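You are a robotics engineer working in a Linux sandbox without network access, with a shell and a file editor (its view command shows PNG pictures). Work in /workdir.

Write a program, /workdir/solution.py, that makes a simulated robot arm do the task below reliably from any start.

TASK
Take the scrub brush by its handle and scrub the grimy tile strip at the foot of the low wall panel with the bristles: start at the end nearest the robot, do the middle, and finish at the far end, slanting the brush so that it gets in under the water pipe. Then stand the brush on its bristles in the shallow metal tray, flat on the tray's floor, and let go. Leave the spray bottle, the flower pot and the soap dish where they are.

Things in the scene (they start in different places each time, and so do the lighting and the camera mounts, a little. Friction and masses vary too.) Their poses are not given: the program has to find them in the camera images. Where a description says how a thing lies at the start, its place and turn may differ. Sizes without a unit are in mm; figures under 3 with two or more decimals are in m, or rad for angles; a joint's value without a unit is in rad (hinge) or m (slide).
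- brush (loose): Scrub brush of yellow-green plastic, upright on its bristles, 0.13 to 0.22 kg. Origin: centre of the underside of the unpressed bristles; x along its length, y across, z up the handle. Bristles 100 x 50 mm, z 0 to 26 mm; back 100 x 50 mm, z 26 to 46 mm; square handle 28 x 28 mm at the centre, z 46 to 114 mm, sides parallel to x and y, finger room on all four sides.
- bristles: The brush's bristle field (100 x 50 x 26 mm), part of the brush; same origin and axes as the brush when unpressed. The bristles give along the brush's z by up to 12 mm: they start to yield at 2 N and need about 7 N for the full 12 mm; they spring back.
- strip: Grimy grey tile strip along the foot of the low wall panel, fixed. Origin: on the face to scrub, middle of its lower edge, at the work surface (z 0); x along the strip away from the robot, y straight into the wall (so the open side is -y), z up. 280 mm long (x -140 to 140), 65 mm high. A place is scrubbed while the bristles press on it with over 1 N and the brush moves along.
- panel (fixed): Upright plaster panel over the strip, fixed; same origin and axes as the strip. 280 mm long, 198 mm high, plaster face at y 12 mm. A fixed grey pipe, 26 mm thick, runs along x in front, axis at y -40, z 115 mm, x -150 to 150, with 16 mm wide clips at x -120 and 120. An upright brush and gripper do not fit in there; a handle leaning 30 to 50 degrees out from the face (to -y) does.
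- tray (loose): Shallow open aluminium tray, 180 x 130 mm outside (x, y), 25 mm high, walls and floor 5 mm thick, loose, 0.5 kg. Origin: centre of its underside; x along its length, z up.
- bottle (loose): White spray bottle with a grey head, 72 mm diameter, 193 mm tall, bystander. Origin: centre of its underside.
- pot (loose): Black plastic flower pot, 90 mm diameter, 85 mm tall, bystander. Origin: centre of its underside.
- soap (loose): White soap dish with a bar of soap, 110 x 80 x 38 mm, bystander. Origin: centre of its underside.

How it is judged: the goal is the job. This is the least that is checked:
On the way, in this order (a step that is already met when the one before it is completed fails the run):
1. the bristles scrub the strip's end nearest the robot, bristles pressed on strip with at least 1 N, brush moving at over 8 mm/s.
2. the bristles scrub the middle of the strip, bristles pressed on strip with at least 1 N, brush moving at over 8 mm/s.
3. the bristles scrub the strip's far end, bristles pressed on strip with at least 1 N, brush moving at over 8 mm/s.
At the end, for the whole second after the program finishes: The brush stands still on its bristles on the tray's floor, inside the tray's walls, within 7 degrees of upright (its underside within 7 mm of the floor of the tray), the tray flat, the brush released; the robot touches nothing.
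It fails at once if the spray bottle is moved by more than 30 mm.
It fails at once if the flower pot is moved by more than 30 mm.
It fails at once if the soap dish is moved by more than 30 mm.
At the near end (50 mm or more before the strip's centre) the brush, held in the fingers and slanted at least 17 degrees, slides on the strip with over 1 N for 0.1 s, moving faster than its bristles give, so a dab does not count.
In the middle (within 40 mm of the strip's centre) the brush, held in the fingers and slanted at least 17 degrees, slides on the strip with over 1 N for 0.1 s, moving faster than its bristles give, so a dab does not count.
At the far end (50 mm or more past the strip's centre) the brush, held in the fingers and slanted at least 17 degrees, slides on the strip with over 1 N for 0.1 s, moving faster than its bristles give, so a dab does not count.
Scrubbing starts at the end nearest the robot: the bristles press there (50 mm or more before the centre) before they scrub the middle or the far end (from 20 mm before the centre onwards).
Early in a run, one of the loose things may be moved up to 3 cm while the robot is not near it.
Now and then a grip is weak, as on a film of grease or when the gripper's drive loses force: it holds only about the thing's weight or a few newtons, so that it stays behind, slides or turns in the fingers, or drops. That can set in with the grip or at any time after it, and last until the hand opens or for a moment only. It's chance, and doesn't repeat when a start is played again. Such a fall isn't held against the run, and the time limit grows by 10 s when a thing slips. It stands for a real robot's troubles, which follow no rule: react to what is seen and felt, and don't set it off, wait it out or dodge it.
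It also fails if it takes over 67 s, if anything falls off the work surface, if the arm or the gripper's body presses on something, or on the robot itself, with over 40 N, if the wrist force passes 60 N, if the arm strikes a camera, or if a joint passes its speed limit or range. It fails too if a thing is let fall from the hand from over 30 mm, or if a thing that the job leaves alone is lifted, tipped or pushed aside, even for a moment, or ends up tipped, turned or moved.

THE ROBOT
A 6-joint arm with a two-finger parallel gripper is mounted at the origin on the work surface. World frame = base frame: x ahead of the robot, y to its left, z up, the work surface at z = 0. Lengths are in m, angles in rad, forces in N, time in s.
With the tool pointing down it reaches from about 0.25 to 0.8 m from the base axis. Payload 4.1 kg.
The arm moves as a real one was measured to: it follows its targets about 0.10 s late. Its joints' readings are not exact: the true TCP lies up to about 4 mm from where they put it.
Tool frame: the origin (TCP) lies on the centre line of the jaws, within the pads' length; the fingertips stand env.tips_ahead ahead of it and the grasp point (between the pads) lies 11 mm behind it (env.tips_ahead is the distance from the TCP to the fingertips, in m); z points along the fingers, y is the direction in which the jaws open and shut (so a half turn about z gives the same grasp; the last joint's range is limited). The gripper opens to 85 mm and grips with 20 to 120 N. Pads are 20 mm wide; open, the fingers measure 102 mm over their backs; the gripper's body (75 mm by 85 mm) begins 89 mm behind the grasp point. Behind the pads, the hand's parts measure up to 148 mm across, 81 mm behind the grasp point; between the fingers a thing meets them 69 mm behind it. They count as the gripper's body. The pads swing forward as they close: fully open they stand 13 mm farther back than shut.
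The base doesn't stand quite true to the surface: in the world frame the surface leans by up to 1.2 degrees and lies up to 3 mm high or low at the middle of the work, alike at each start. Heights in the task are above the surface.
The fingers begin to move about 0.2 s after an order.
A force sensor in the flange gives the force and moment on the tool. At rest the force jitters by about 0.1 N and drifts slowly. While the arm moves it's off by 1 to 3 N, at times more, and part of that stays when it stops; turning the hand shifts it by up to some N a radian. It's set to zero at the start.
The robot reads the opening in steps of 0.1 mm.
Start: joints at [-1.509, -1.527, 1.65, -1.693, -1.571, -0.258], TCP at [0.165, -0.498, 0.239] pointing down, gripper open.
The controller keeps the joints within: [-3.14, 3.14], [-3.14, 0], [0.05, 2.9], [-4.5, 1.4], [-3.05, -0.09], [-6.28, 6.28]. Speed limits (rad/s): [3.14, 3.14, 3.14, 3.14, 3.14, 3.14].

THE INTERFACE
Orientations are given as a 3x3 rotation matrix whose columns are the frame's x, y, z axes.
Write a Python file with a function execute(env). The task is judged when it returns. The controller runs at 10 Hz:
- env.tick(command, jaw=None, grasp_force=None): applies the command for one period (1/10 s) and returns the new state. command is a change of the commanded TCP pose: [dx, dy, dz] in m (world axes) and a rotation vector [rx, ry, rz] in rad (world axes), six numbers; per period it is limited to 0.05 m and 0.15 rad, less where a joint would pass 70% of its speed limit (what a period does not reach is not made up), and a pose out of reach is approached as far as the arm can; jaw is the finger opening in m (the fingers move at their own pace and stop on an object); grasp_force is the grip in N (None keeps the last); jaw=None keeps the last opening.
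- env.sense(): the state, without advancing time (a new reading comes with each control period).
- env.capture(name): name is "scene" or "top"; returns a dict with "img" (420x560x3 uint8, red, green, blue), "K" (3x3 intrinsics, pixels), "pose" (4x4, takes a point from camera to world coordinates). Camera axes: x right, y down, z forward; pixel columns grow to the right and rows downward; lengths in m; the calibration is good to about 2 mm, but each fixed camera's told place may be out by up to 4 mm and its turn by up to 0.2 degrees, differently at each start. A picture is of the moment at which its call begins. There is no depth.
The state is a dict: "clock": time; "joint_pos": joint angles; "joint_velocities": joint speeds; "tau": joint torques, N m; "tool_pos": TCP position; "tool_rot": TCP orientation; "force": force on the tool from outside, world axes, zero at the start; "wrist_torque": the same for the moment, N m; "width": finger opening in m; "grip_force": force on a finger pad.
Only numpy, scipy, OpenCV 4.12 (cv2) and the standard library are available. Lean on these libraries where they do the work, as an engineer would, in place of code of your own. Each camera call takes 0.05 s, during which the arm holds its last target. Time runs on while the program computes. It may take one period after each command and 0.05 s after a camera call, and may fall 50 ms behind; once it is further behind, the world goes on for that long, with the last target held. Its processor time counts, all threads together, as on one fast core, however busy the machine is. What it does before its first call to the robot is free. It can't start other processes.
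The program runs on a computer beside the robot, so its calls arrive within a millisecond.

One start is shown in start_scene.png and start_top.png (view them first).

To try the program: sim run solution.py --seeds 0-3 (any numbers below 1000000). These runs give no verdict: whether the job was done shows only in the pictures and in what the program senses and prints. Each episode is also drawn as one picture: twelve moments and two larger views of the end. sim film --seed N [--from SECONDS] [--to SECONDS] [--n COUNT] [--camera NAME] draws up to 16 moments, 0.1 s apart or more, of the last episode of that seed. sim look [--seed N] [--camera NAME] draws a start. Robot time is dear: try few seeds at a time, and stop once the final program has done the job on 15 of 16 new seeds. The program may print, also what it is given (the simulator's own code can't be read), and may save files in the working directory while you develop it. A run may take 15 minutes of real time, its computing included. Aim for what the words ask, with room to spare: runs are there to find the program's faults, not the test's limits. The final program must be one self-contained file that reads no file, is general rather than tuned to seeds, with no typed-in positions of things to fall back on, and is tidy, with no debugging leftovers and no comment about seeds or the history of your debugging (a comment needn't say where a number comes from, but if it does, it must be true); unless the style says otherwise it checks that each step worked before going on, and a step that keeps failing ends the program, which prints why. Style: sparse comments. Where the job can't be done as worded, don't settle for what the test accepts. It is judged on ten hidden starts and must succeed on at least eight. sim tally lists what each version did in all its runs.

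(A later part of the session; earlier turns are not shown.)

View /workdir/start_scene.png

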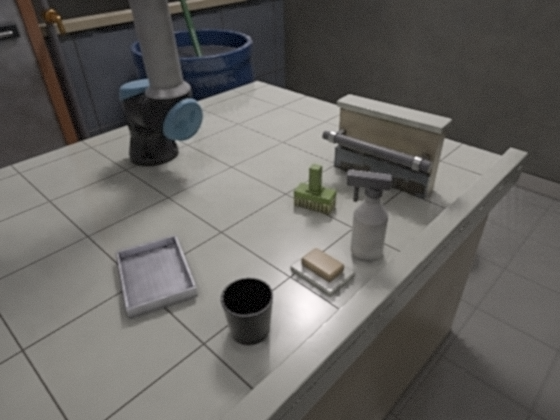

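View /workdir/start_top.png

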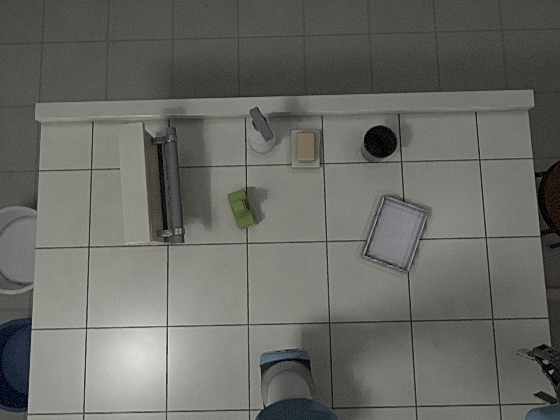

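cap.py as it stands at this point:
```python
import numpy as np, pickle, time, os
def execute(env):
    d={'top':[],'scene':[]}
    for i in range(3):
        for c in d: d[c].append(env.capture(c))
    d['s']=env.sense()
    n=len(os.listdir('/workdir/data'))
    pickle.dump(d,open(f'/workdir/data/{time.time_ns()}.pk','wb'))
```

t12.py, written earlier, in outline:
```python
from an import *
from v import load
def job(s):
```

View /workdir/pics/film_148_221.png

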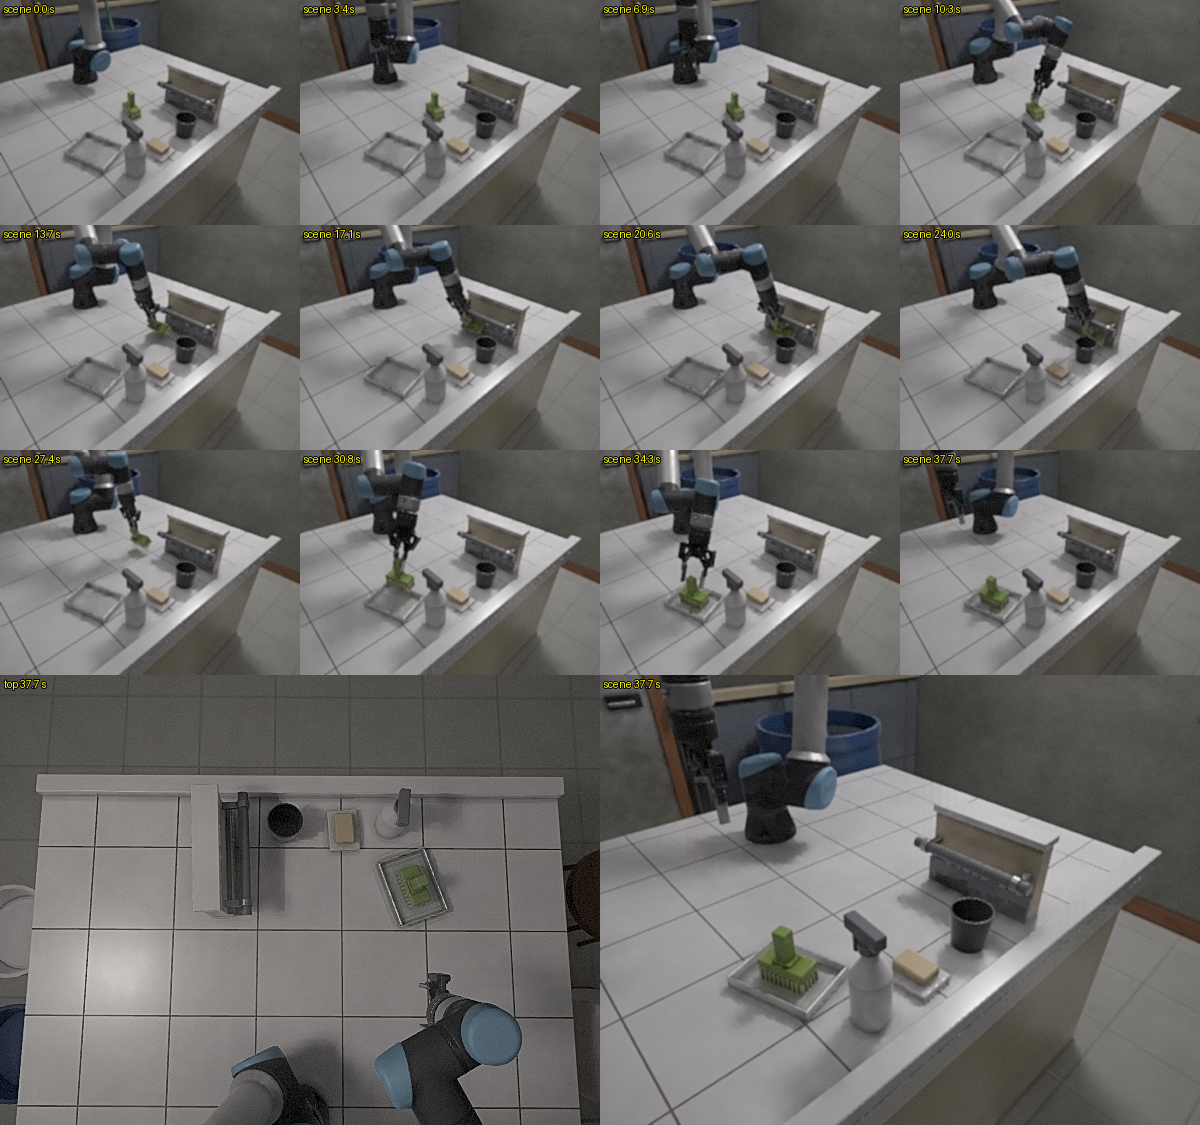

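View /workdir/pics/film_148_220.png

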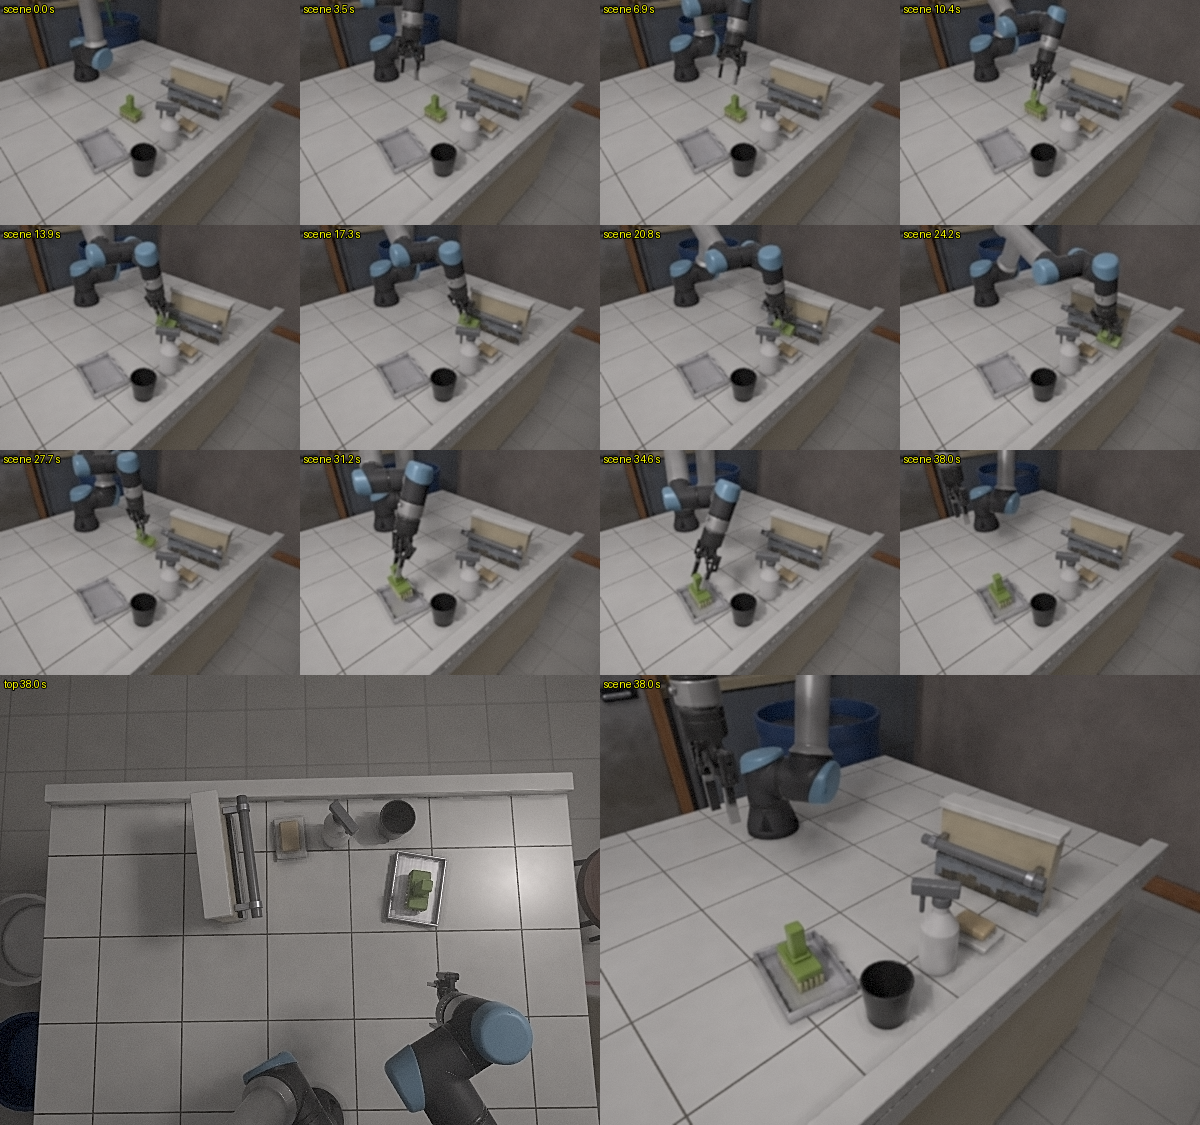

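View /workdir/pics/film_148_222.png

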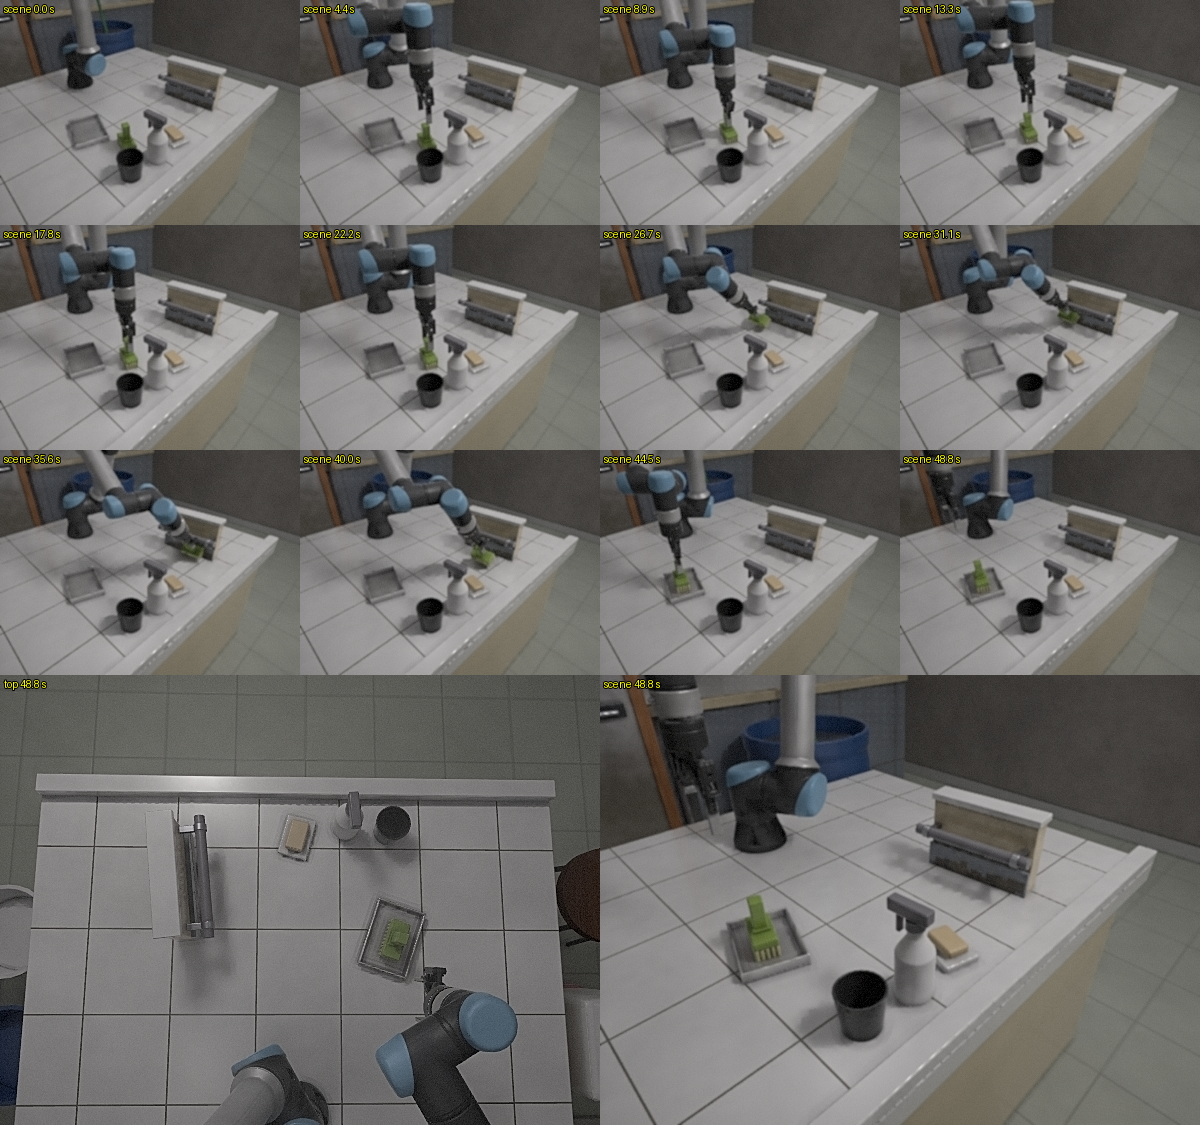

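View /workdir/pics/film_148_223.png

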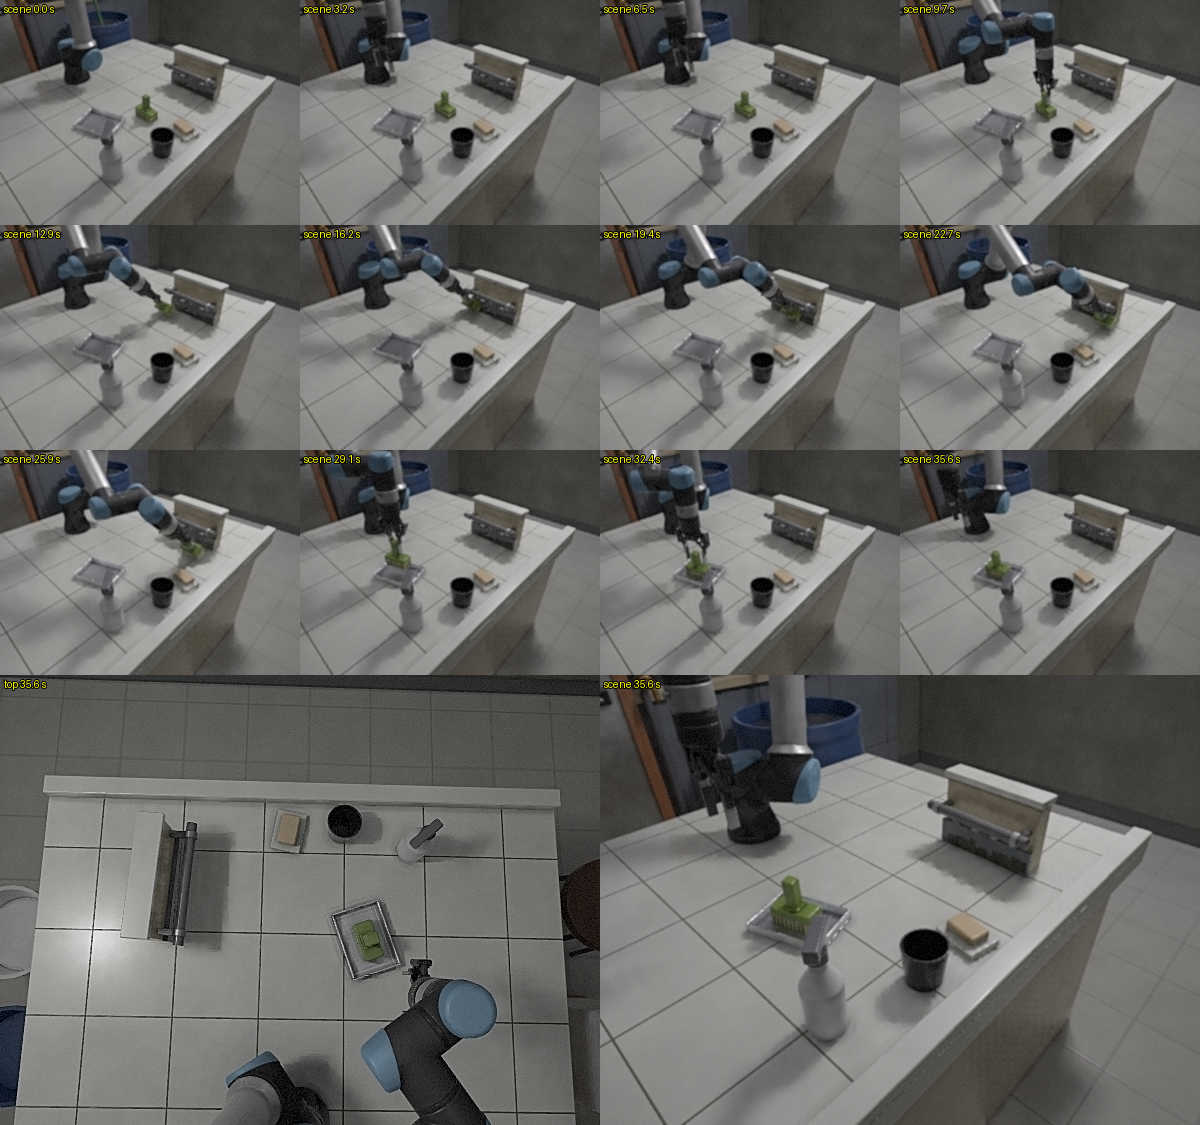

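```bash
cd /workdir && sim run cap.py --seeds 221 >/dev/null 2>&1; mv data/*.pk data/s82.pkl; cat > t23.py <<'E'
from t12 import *
for s in (82,21,78):
    J,vs,d=job(s); P=J.scene.poses; S=J.scene
    n=max(('pot','bottle'),key=lambda n:(inv(P['strip'])@P[n])[1,3]); print(s,n,np.round((inv(P['strip'])@P[n])[:3,3]*1000),'now',max(round(J.plan_strokes(inv(grasp_pose(p)))[0]*1000) for p in PITCHES[[0,1,3,5]]))
    for far in (.065,.08):
        out=[]
        for sl,le,g,p in itertools.product(range(30,52,3),(0,6,12,18),(.006,.01,.014,.018,.022),PITCHES[[0,1,7,3,5]]):
            held=inv(grasp_pose(p)); sp=hand_spheres(.028,held)
            tools=np.array([P['strip']@slanted(x,(sl,le,g))@inv(held) for x in np.arange(far,-.02,-.01)])
            a=S.clearances(tools,sp,['strip','floor','brush',*THINGS]).min(); b=S.clearances(tools,sp,['strip','panel','floor','brush']).min()
            if a>.003: out.append((round(b*1000,1),round(a*1000,1),sl,le,g,round(np.degrees(p))))
        print('  ',far,sorted(out)[-3:])
E
OMP_NUM_THREADS=1 python3 t23.py | sed 's/np.float64//g'
```

```text
82 pot [  84. -141.    4.] now 56
   0.065 [((12.6), (4.9), 39, 12, 0.006, 25), ((13.1), (3.7), 42, 18, 0.006, 0), ((13.1), (3.7), 42, 18, 0.006, 25)]
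   0.08 [((9.7), (3.2), 45, 6, 0.022, 25), ((9.9), (3.3), 36, 0, 0.014, 0), ((9.9), (3.3), 36, 0, 0.014, 25)]
21 pot [ 111. -107.   -4.] now 20
   0.065 [((-1.1), (5.7), 51, 6, 0.018, 55), ((-1.0), (4.2), 51, 12, 0.01, 45), ((-1.0), (4.2), 51, 12, 0.01, 55)]
   0.08 [((-2.0), (4.2), 48, 6, 0.022, 35), ((-2.0), (4.2), 48, 6, 0.022, 45), ((-2.0), (4.2), 48, 6, 0.022, 55)]
78 bottle [  75. -136.    2.] now 20
   0.065 [((4.8), (3.2), 39, 0, 0.018, 45), ((4.8), (3.6), 39, 6, 0.01, 45), ((4.8), (4.4), 39, 0, 0.014, 45)]
   0.08 [((1.3), (3.2), 39, 0, 0.018, 45), ((1.3), (4.4), 39, 0, 0.014, 45), ((2.5), (3.6), 39, 6, 0.01, 45)]
```

```bash
cd /workdir && md5sum solution.py && sim run solution.py --seeds 224-227
```

```text
0fdce0c56f53a551158b4c53d51514b3  solution.py
seed 224: ran (36.48 s, 1.88 s of it while the program computed)
  peaks (forces smoothed over 0.04 s; joint_speed as a share of its limit): {'wrist_N': 7.39, 'joint_speed': 0.36}
  printed:
    Setback: the brush has been moved
    Done: the strip is scrubbed and the brush stands in the tray.
seed 225: ran (32.62 s, 1.32 s of it while the program computed)
  peaks (forces smoothed over 0.04 s; joint_speed as a share of its limit): {'wrist_N': 7.83, 'joint_speed': 0.39}
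  printed:
    Done: the strip is scrubbed and the brush stands in the tray.
seed 226: ran (46.55 s, 1.55 s of it while the program computed)
  peaks (forces smoothed over 0.04 s; joint_speed as a share of its limit): {'wrist_N': 7.43, 'joint_speed': 0.58}
  printed:
    Setback: the brush has been moved
    Setback: the grip has gone weak
    Done: the strip is scrubbed and the brush stands in the tray.
seed 227: ran (41.58 s, 1.48 s of it while the program computed)
  peaks (forces smoothed over 0.04 s; joint_speed as a share of its limit): {'wrist_N': 7.46, 'joint_speed': 0.38}
  printed:
    Setback: the grip has gone weak
    Done: the strip is scrubbed and the brush stands in the tray.
seed 224 drawn, picture: /workdir/pics/film_153_224.png
seed 225 drawn, picture: /workdir/pics/film_153_225.png
seed 226 drawn, picture: /workdir/pics/film_153_226.png
seed 227 drawn, picture: /workdir/pics/film_153_227.png
4 run
```

View /workdir/pics/film_153_224.png

View /workdir/pics/film_153_225.png

View /workdir/pics/film_153_226.png

View /workdir/pics/film_153_227.png

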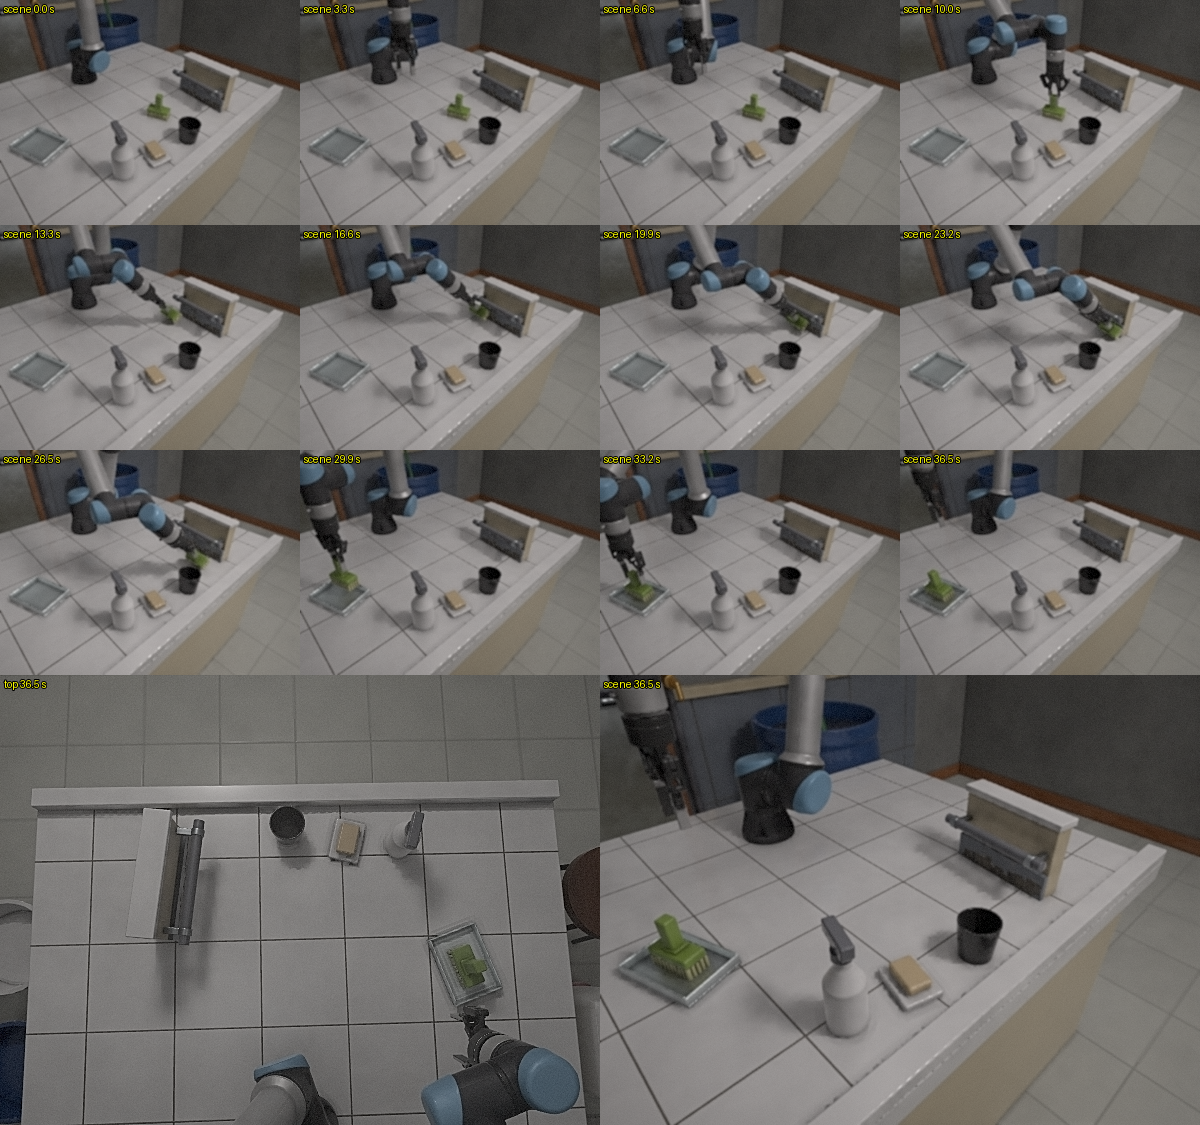

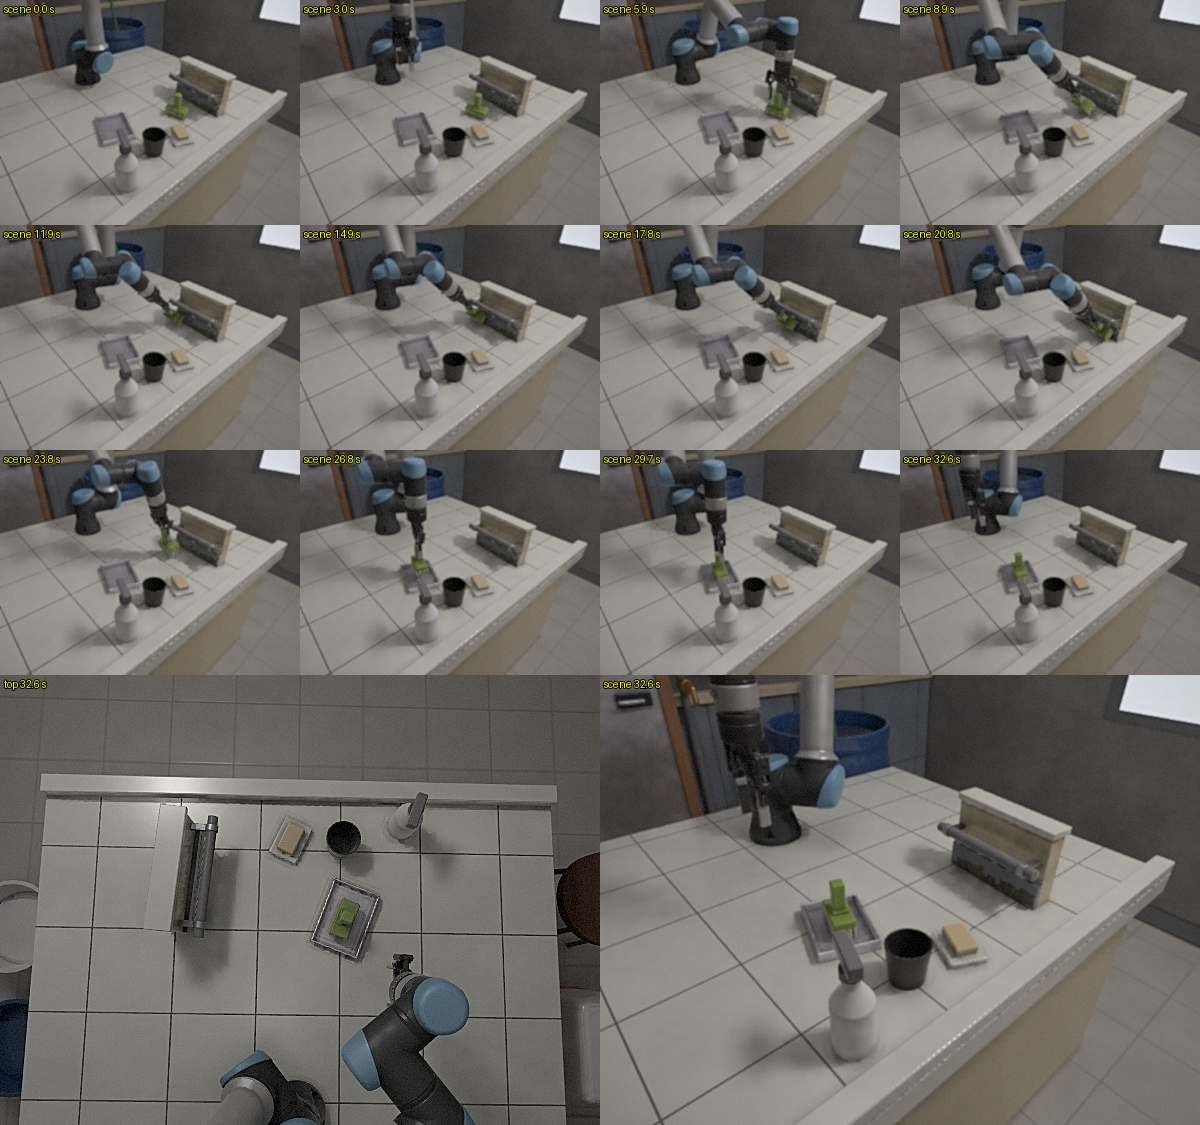

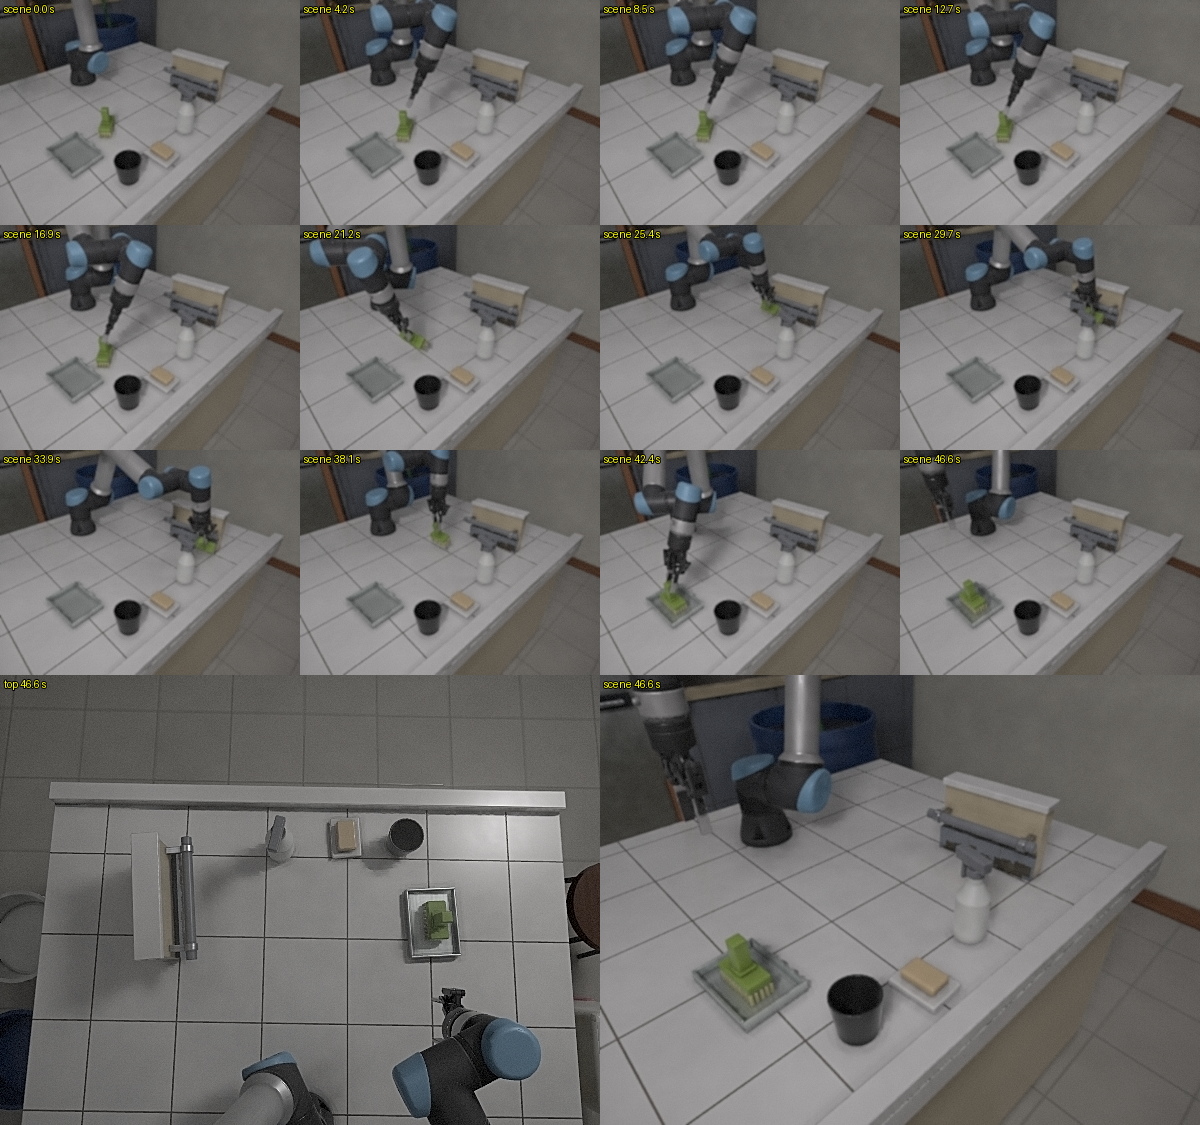

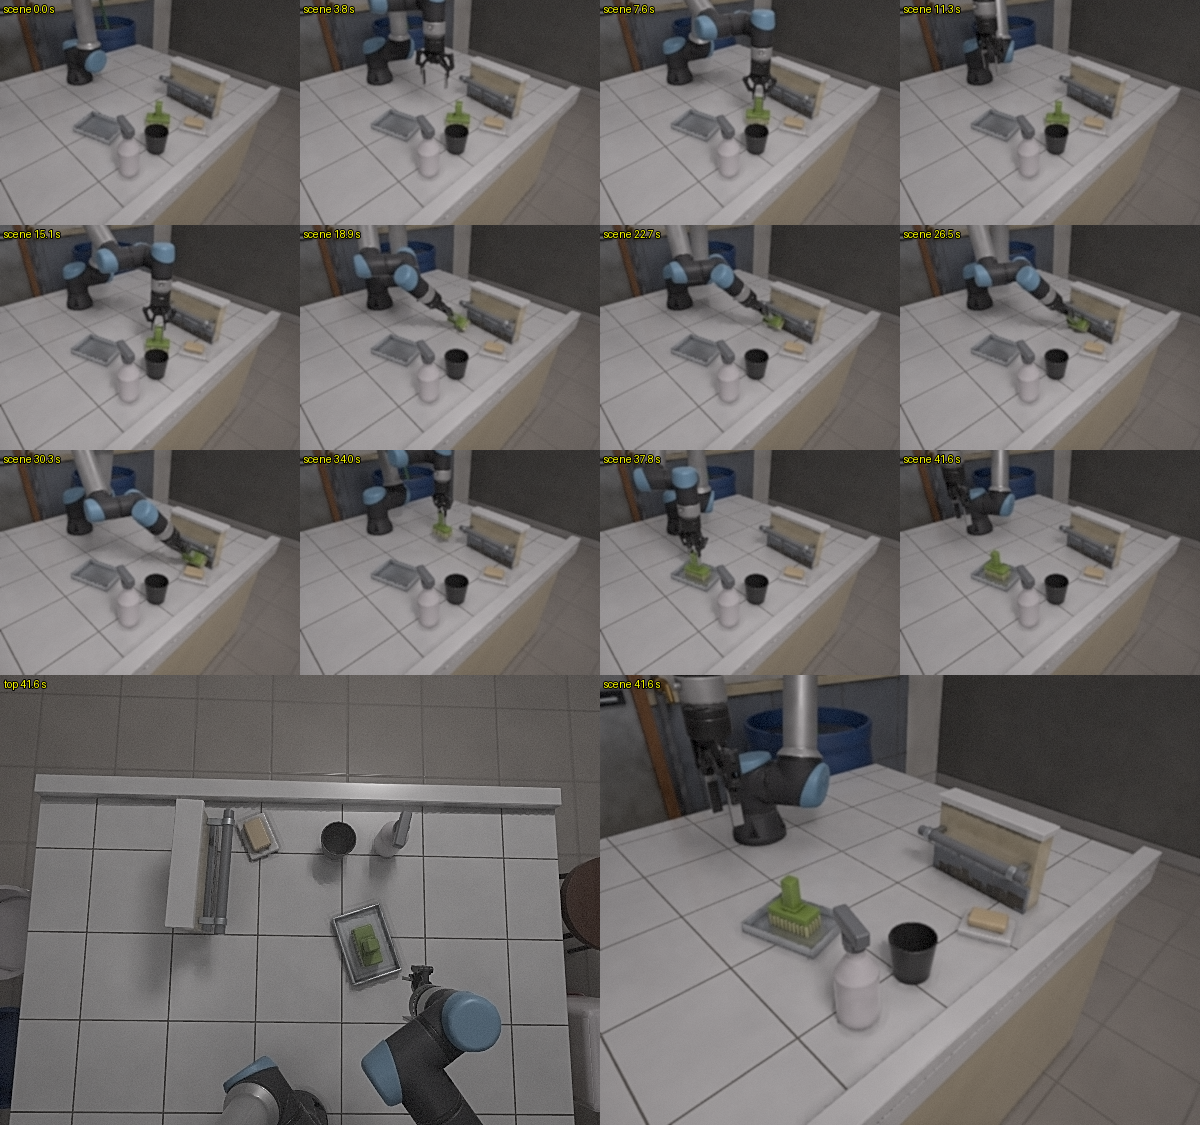

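```bash
cd /workdir && sim run solution.py --seeds 228-231; sim tally | tail -14; md5sum solution.py
```

```text
seed 228: ran (31.57 s, 0.88 s of it while the program computed)
  peaks (forces smoothed over 0.04 s; joint_speed as a share of its limit): {'wrist_N': 7.29, 'joint_speed': 0.36}
  printed:
    Done: the strip is scrubbed and the brush stands in the tray.
seed 229: ran (33.57 s, 1.38 s of it while the program computed)
  peaks (forces smoothed over 0.04 s; joint_speed as a share of its limit): {'wrist_N': 8.02, 'joint_speed': 0.37}
  printed:
    Done: the strip is scrubbed and the brush stands in the tray.
seed 230: ran (31.86 s, 1.46 s of it while the program computed)
  peaks (forces smoothed over 0.04 s; joint_speed as a share of its limit): {'wrist_N': 7.44, 'joint_speed': 0.41}
  printed:
    Done: the strip is scrubbed and the brush stands in the tray.
seed 231: ran (33.26 s, 1.26 s of it while the program computed)
  peaks (forces smoothed over 0.04 s; joint_speed as a share of its limit): {'wrist_N': 7.29, 'joint_speed': 0.46}
  printed:
    Done: the strip is scrubbed and the brush stands in the tray.
seed 228 drawn, picture: /workdir/pics/film_157_228.png
seed 229 drawn, picture: /workdir/pics/film_157_229.png
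seed 230 drawn, picture: /workdir/pics/film_157_230.png
seed 231 drawn, picture: /workdir/pics/film_157_231.png
4 run
versions 1-10: 110 runs
version 11, dev.py: 2 runs, on seeds 32-33; peak wrist force 12 N, highest fall 12 mm, largest shift of a thing to be left alone 0 mm
version 12, dev.py: 2 runs, on seeds 34-35; peak wrist force 8 N, highest fall 57 mm, largest shift of a thing to be left alone 0 mm
version 13, dev.py: 2 runs, on seeds 36-37; peak wrist force 8 N, highest fall 6 mm, largest shift of a thing to be left alone 0 mm
version 14, dev.py: 4 runs, on seeds 30,38-40; peak wrist force 60 N, highest fall 5 mm, largest shift of a thing to be left alone 0 mm
version 15, dev.py: 1 runs, on seeds 40; peak wrist force 8 N, highest fall 0 mm, largest shift of a thing to be left alone 0 mm
version 16, solution.py: 8 runs, on seeds 200-207; peak wrist force 8 N, highest fall 0 mm, largest shift of a thing to be left alone 0 mm
version 17, dev.py: 1 runs, on seeds 206; peak wrist force 8 N, highest fall 0 mm, largest shift of a thing to be left alone 0 mm
version 18, solution.py: 8 runs, on seeds 208-215; peak wrist force 8 N, highest fall 1 mm, largest shift of a thing to be left alone 0 mm
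version 19, dev.py: 1 runs, on seeds 215; peak wrist force 8 N, highest fall 0 mm, largest shift of a thing to be left alone 0 mm
version 20, dev.py: 1 runs, on seeds 215; peak wrist force 8 N, highest fall 0 mm, largest shift of a thing to be left alone 0 mm
version 21, dev.py: 1 runs, on seeds 206; peak wrist force 8 N, highest fall 0 mm, largest shift of a thing to be left alone 0 mm
version 22, solution.py as it stands: 16 runs, on seeds 216-231; peak wrist force 8 N, highest fall 0 mm, largest shift of a thing to be left alone 0 mm
0fdce0c56f53a551158b4c53d51514b3  solution.py
```

View /workdir/pics/film_157_228.png

View /workdir/pics/film_157_229.png

View /workdir/pics/film_157_230.png

View /workdir/pics/film_157_231.png

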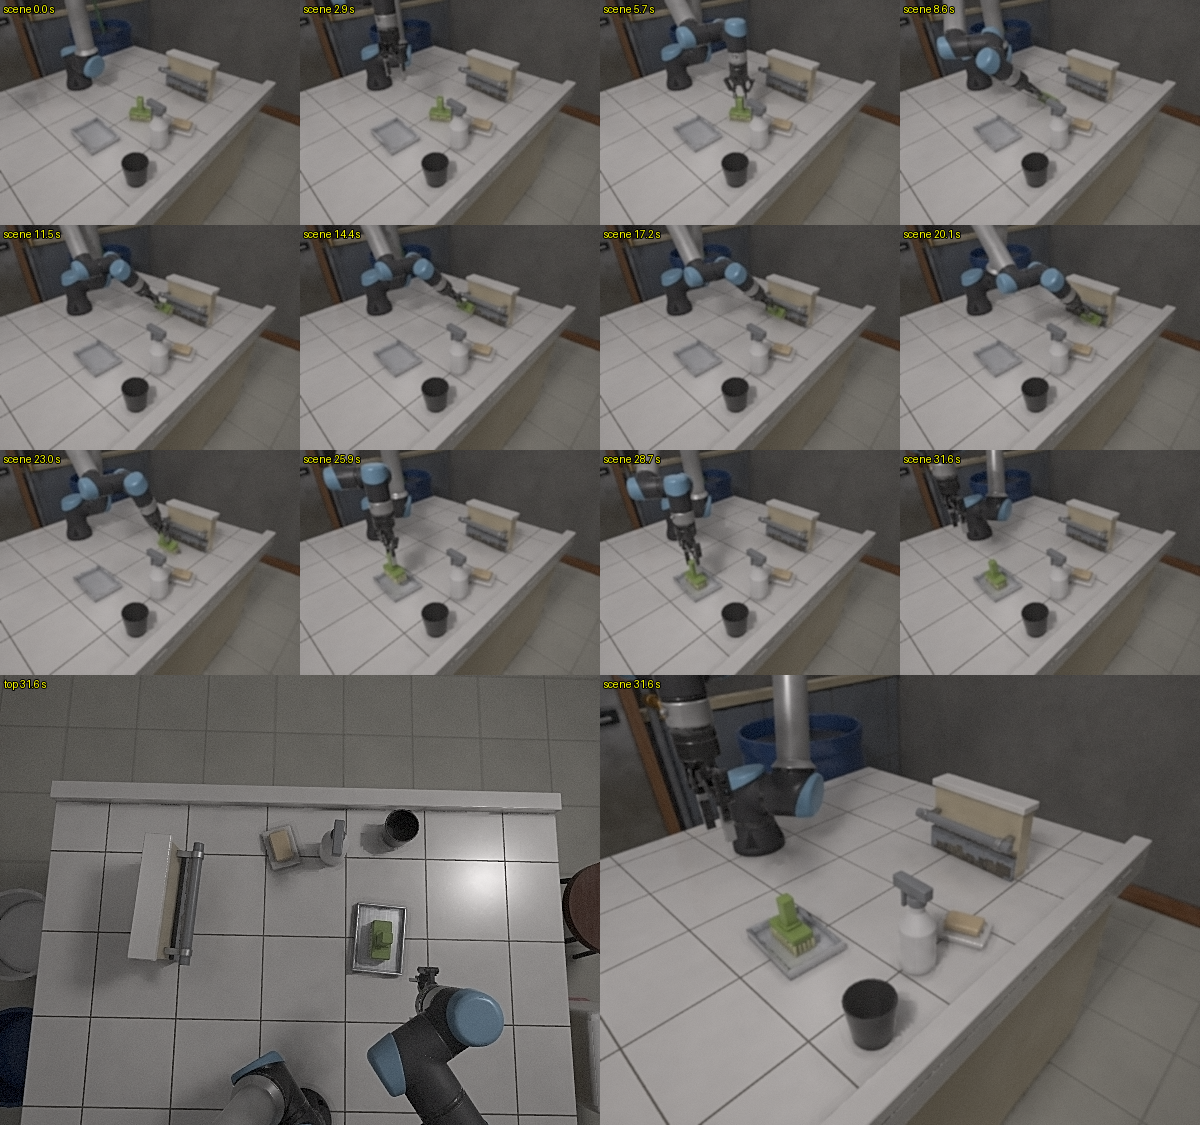

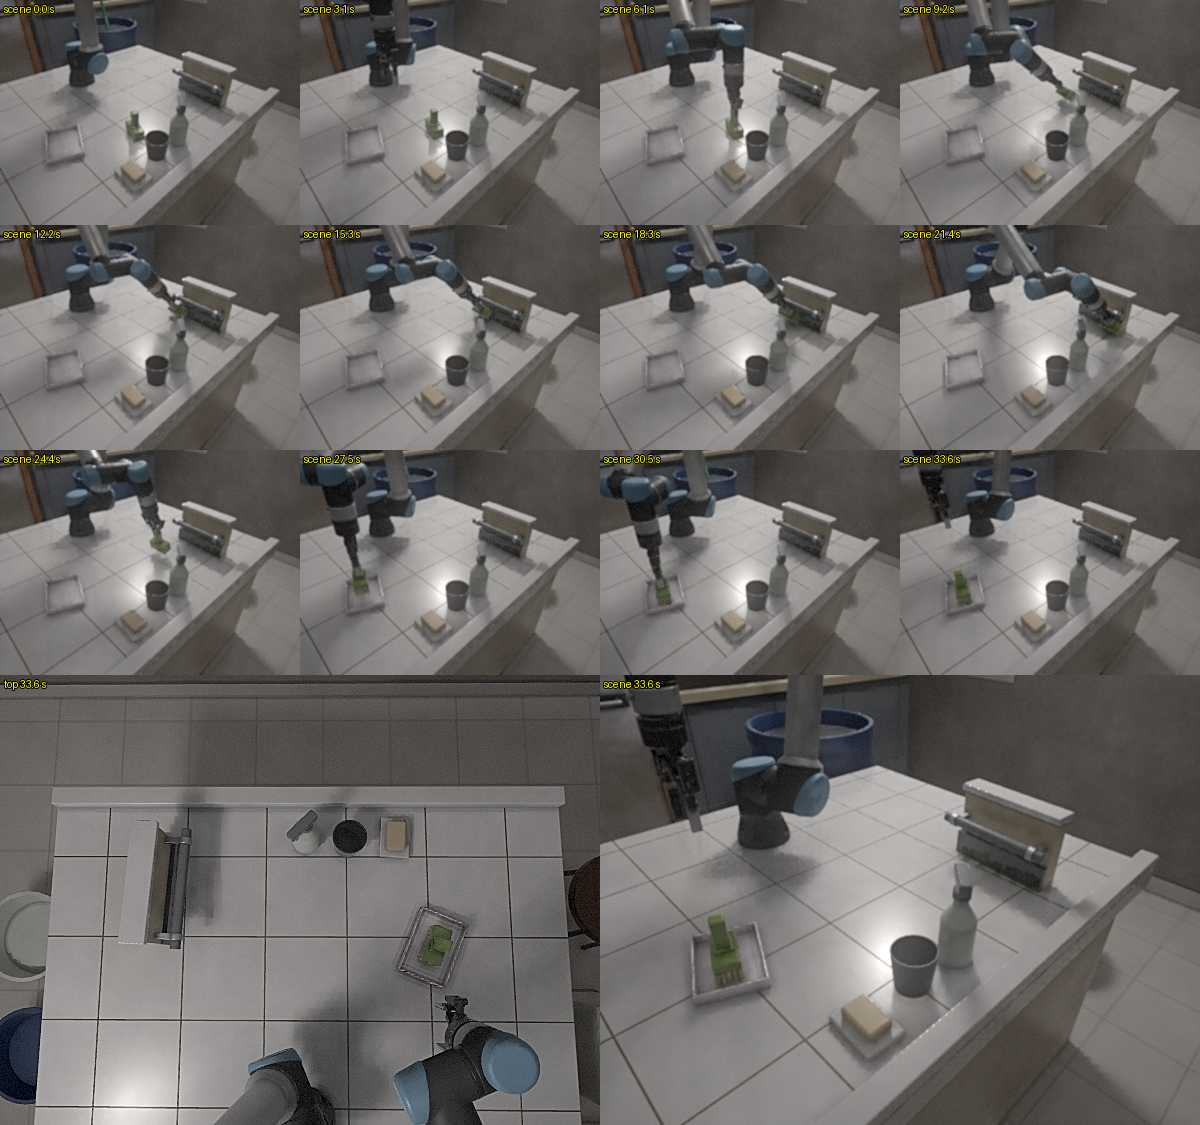

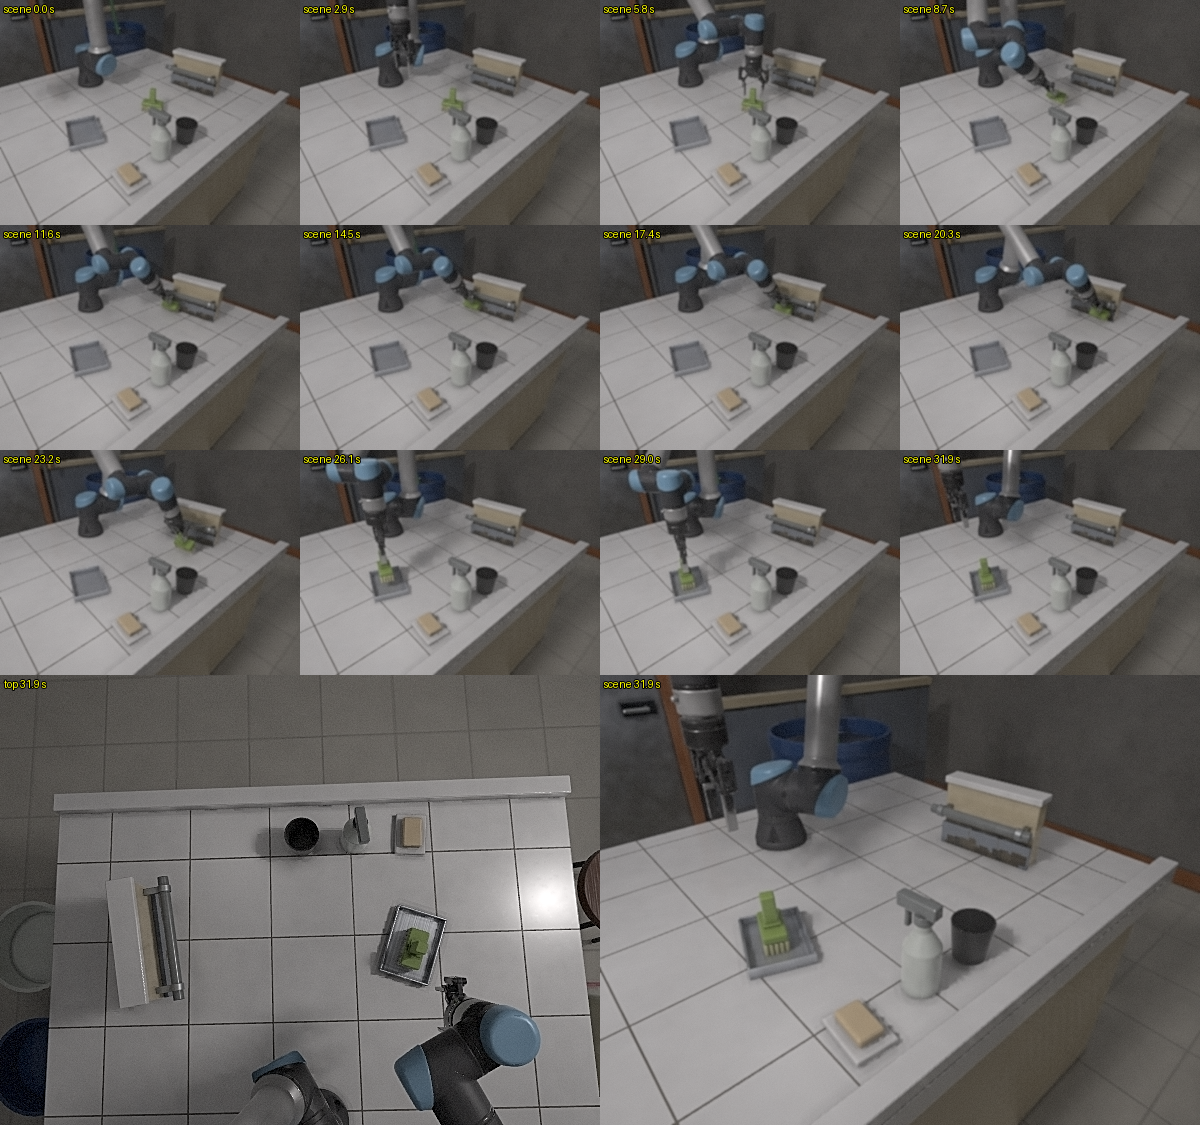

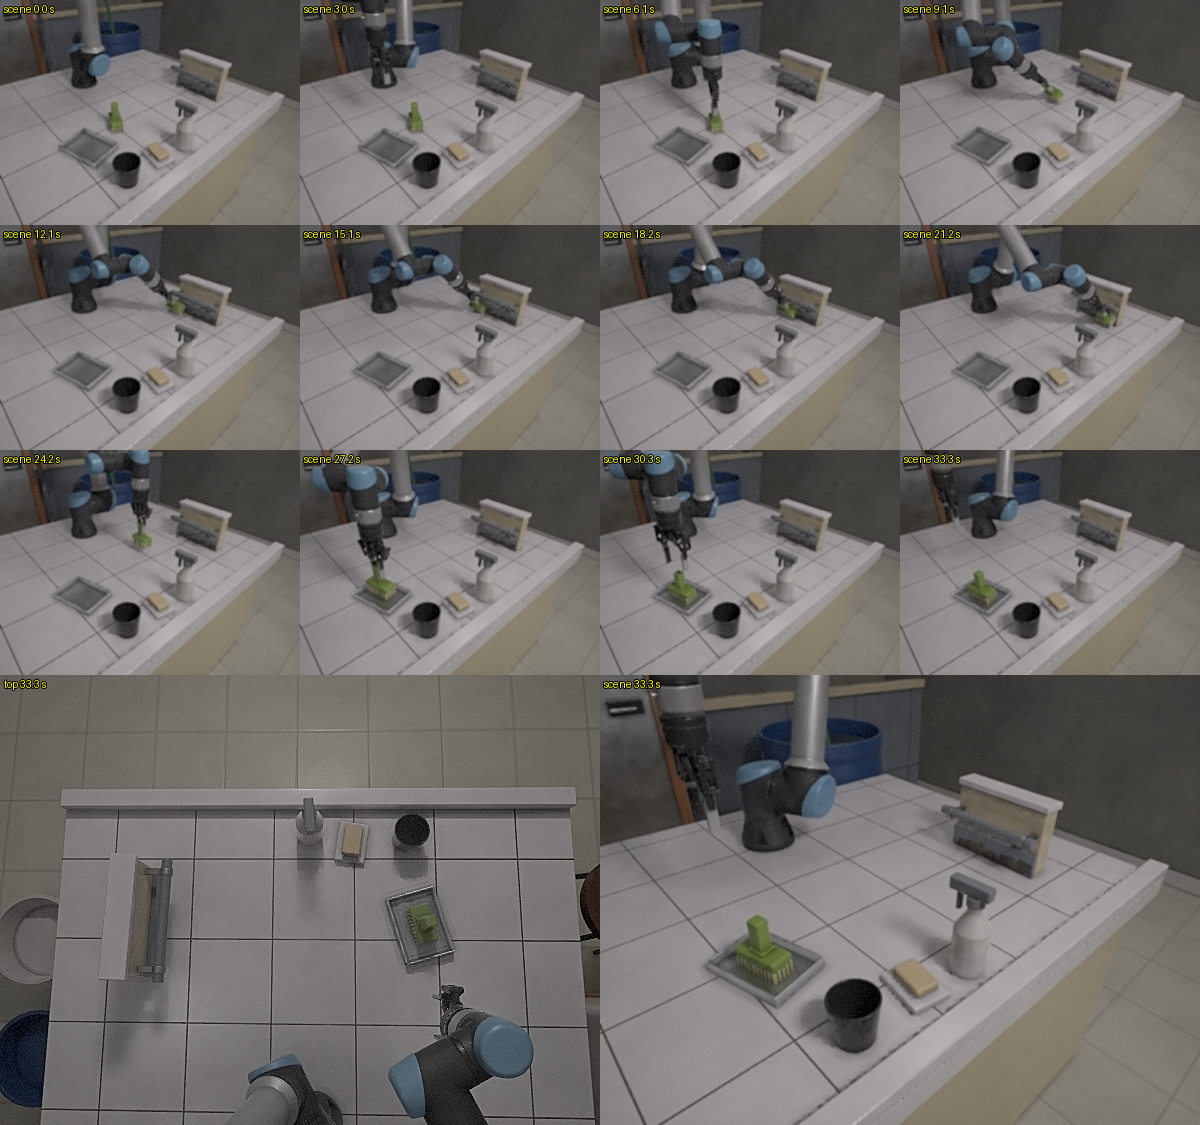

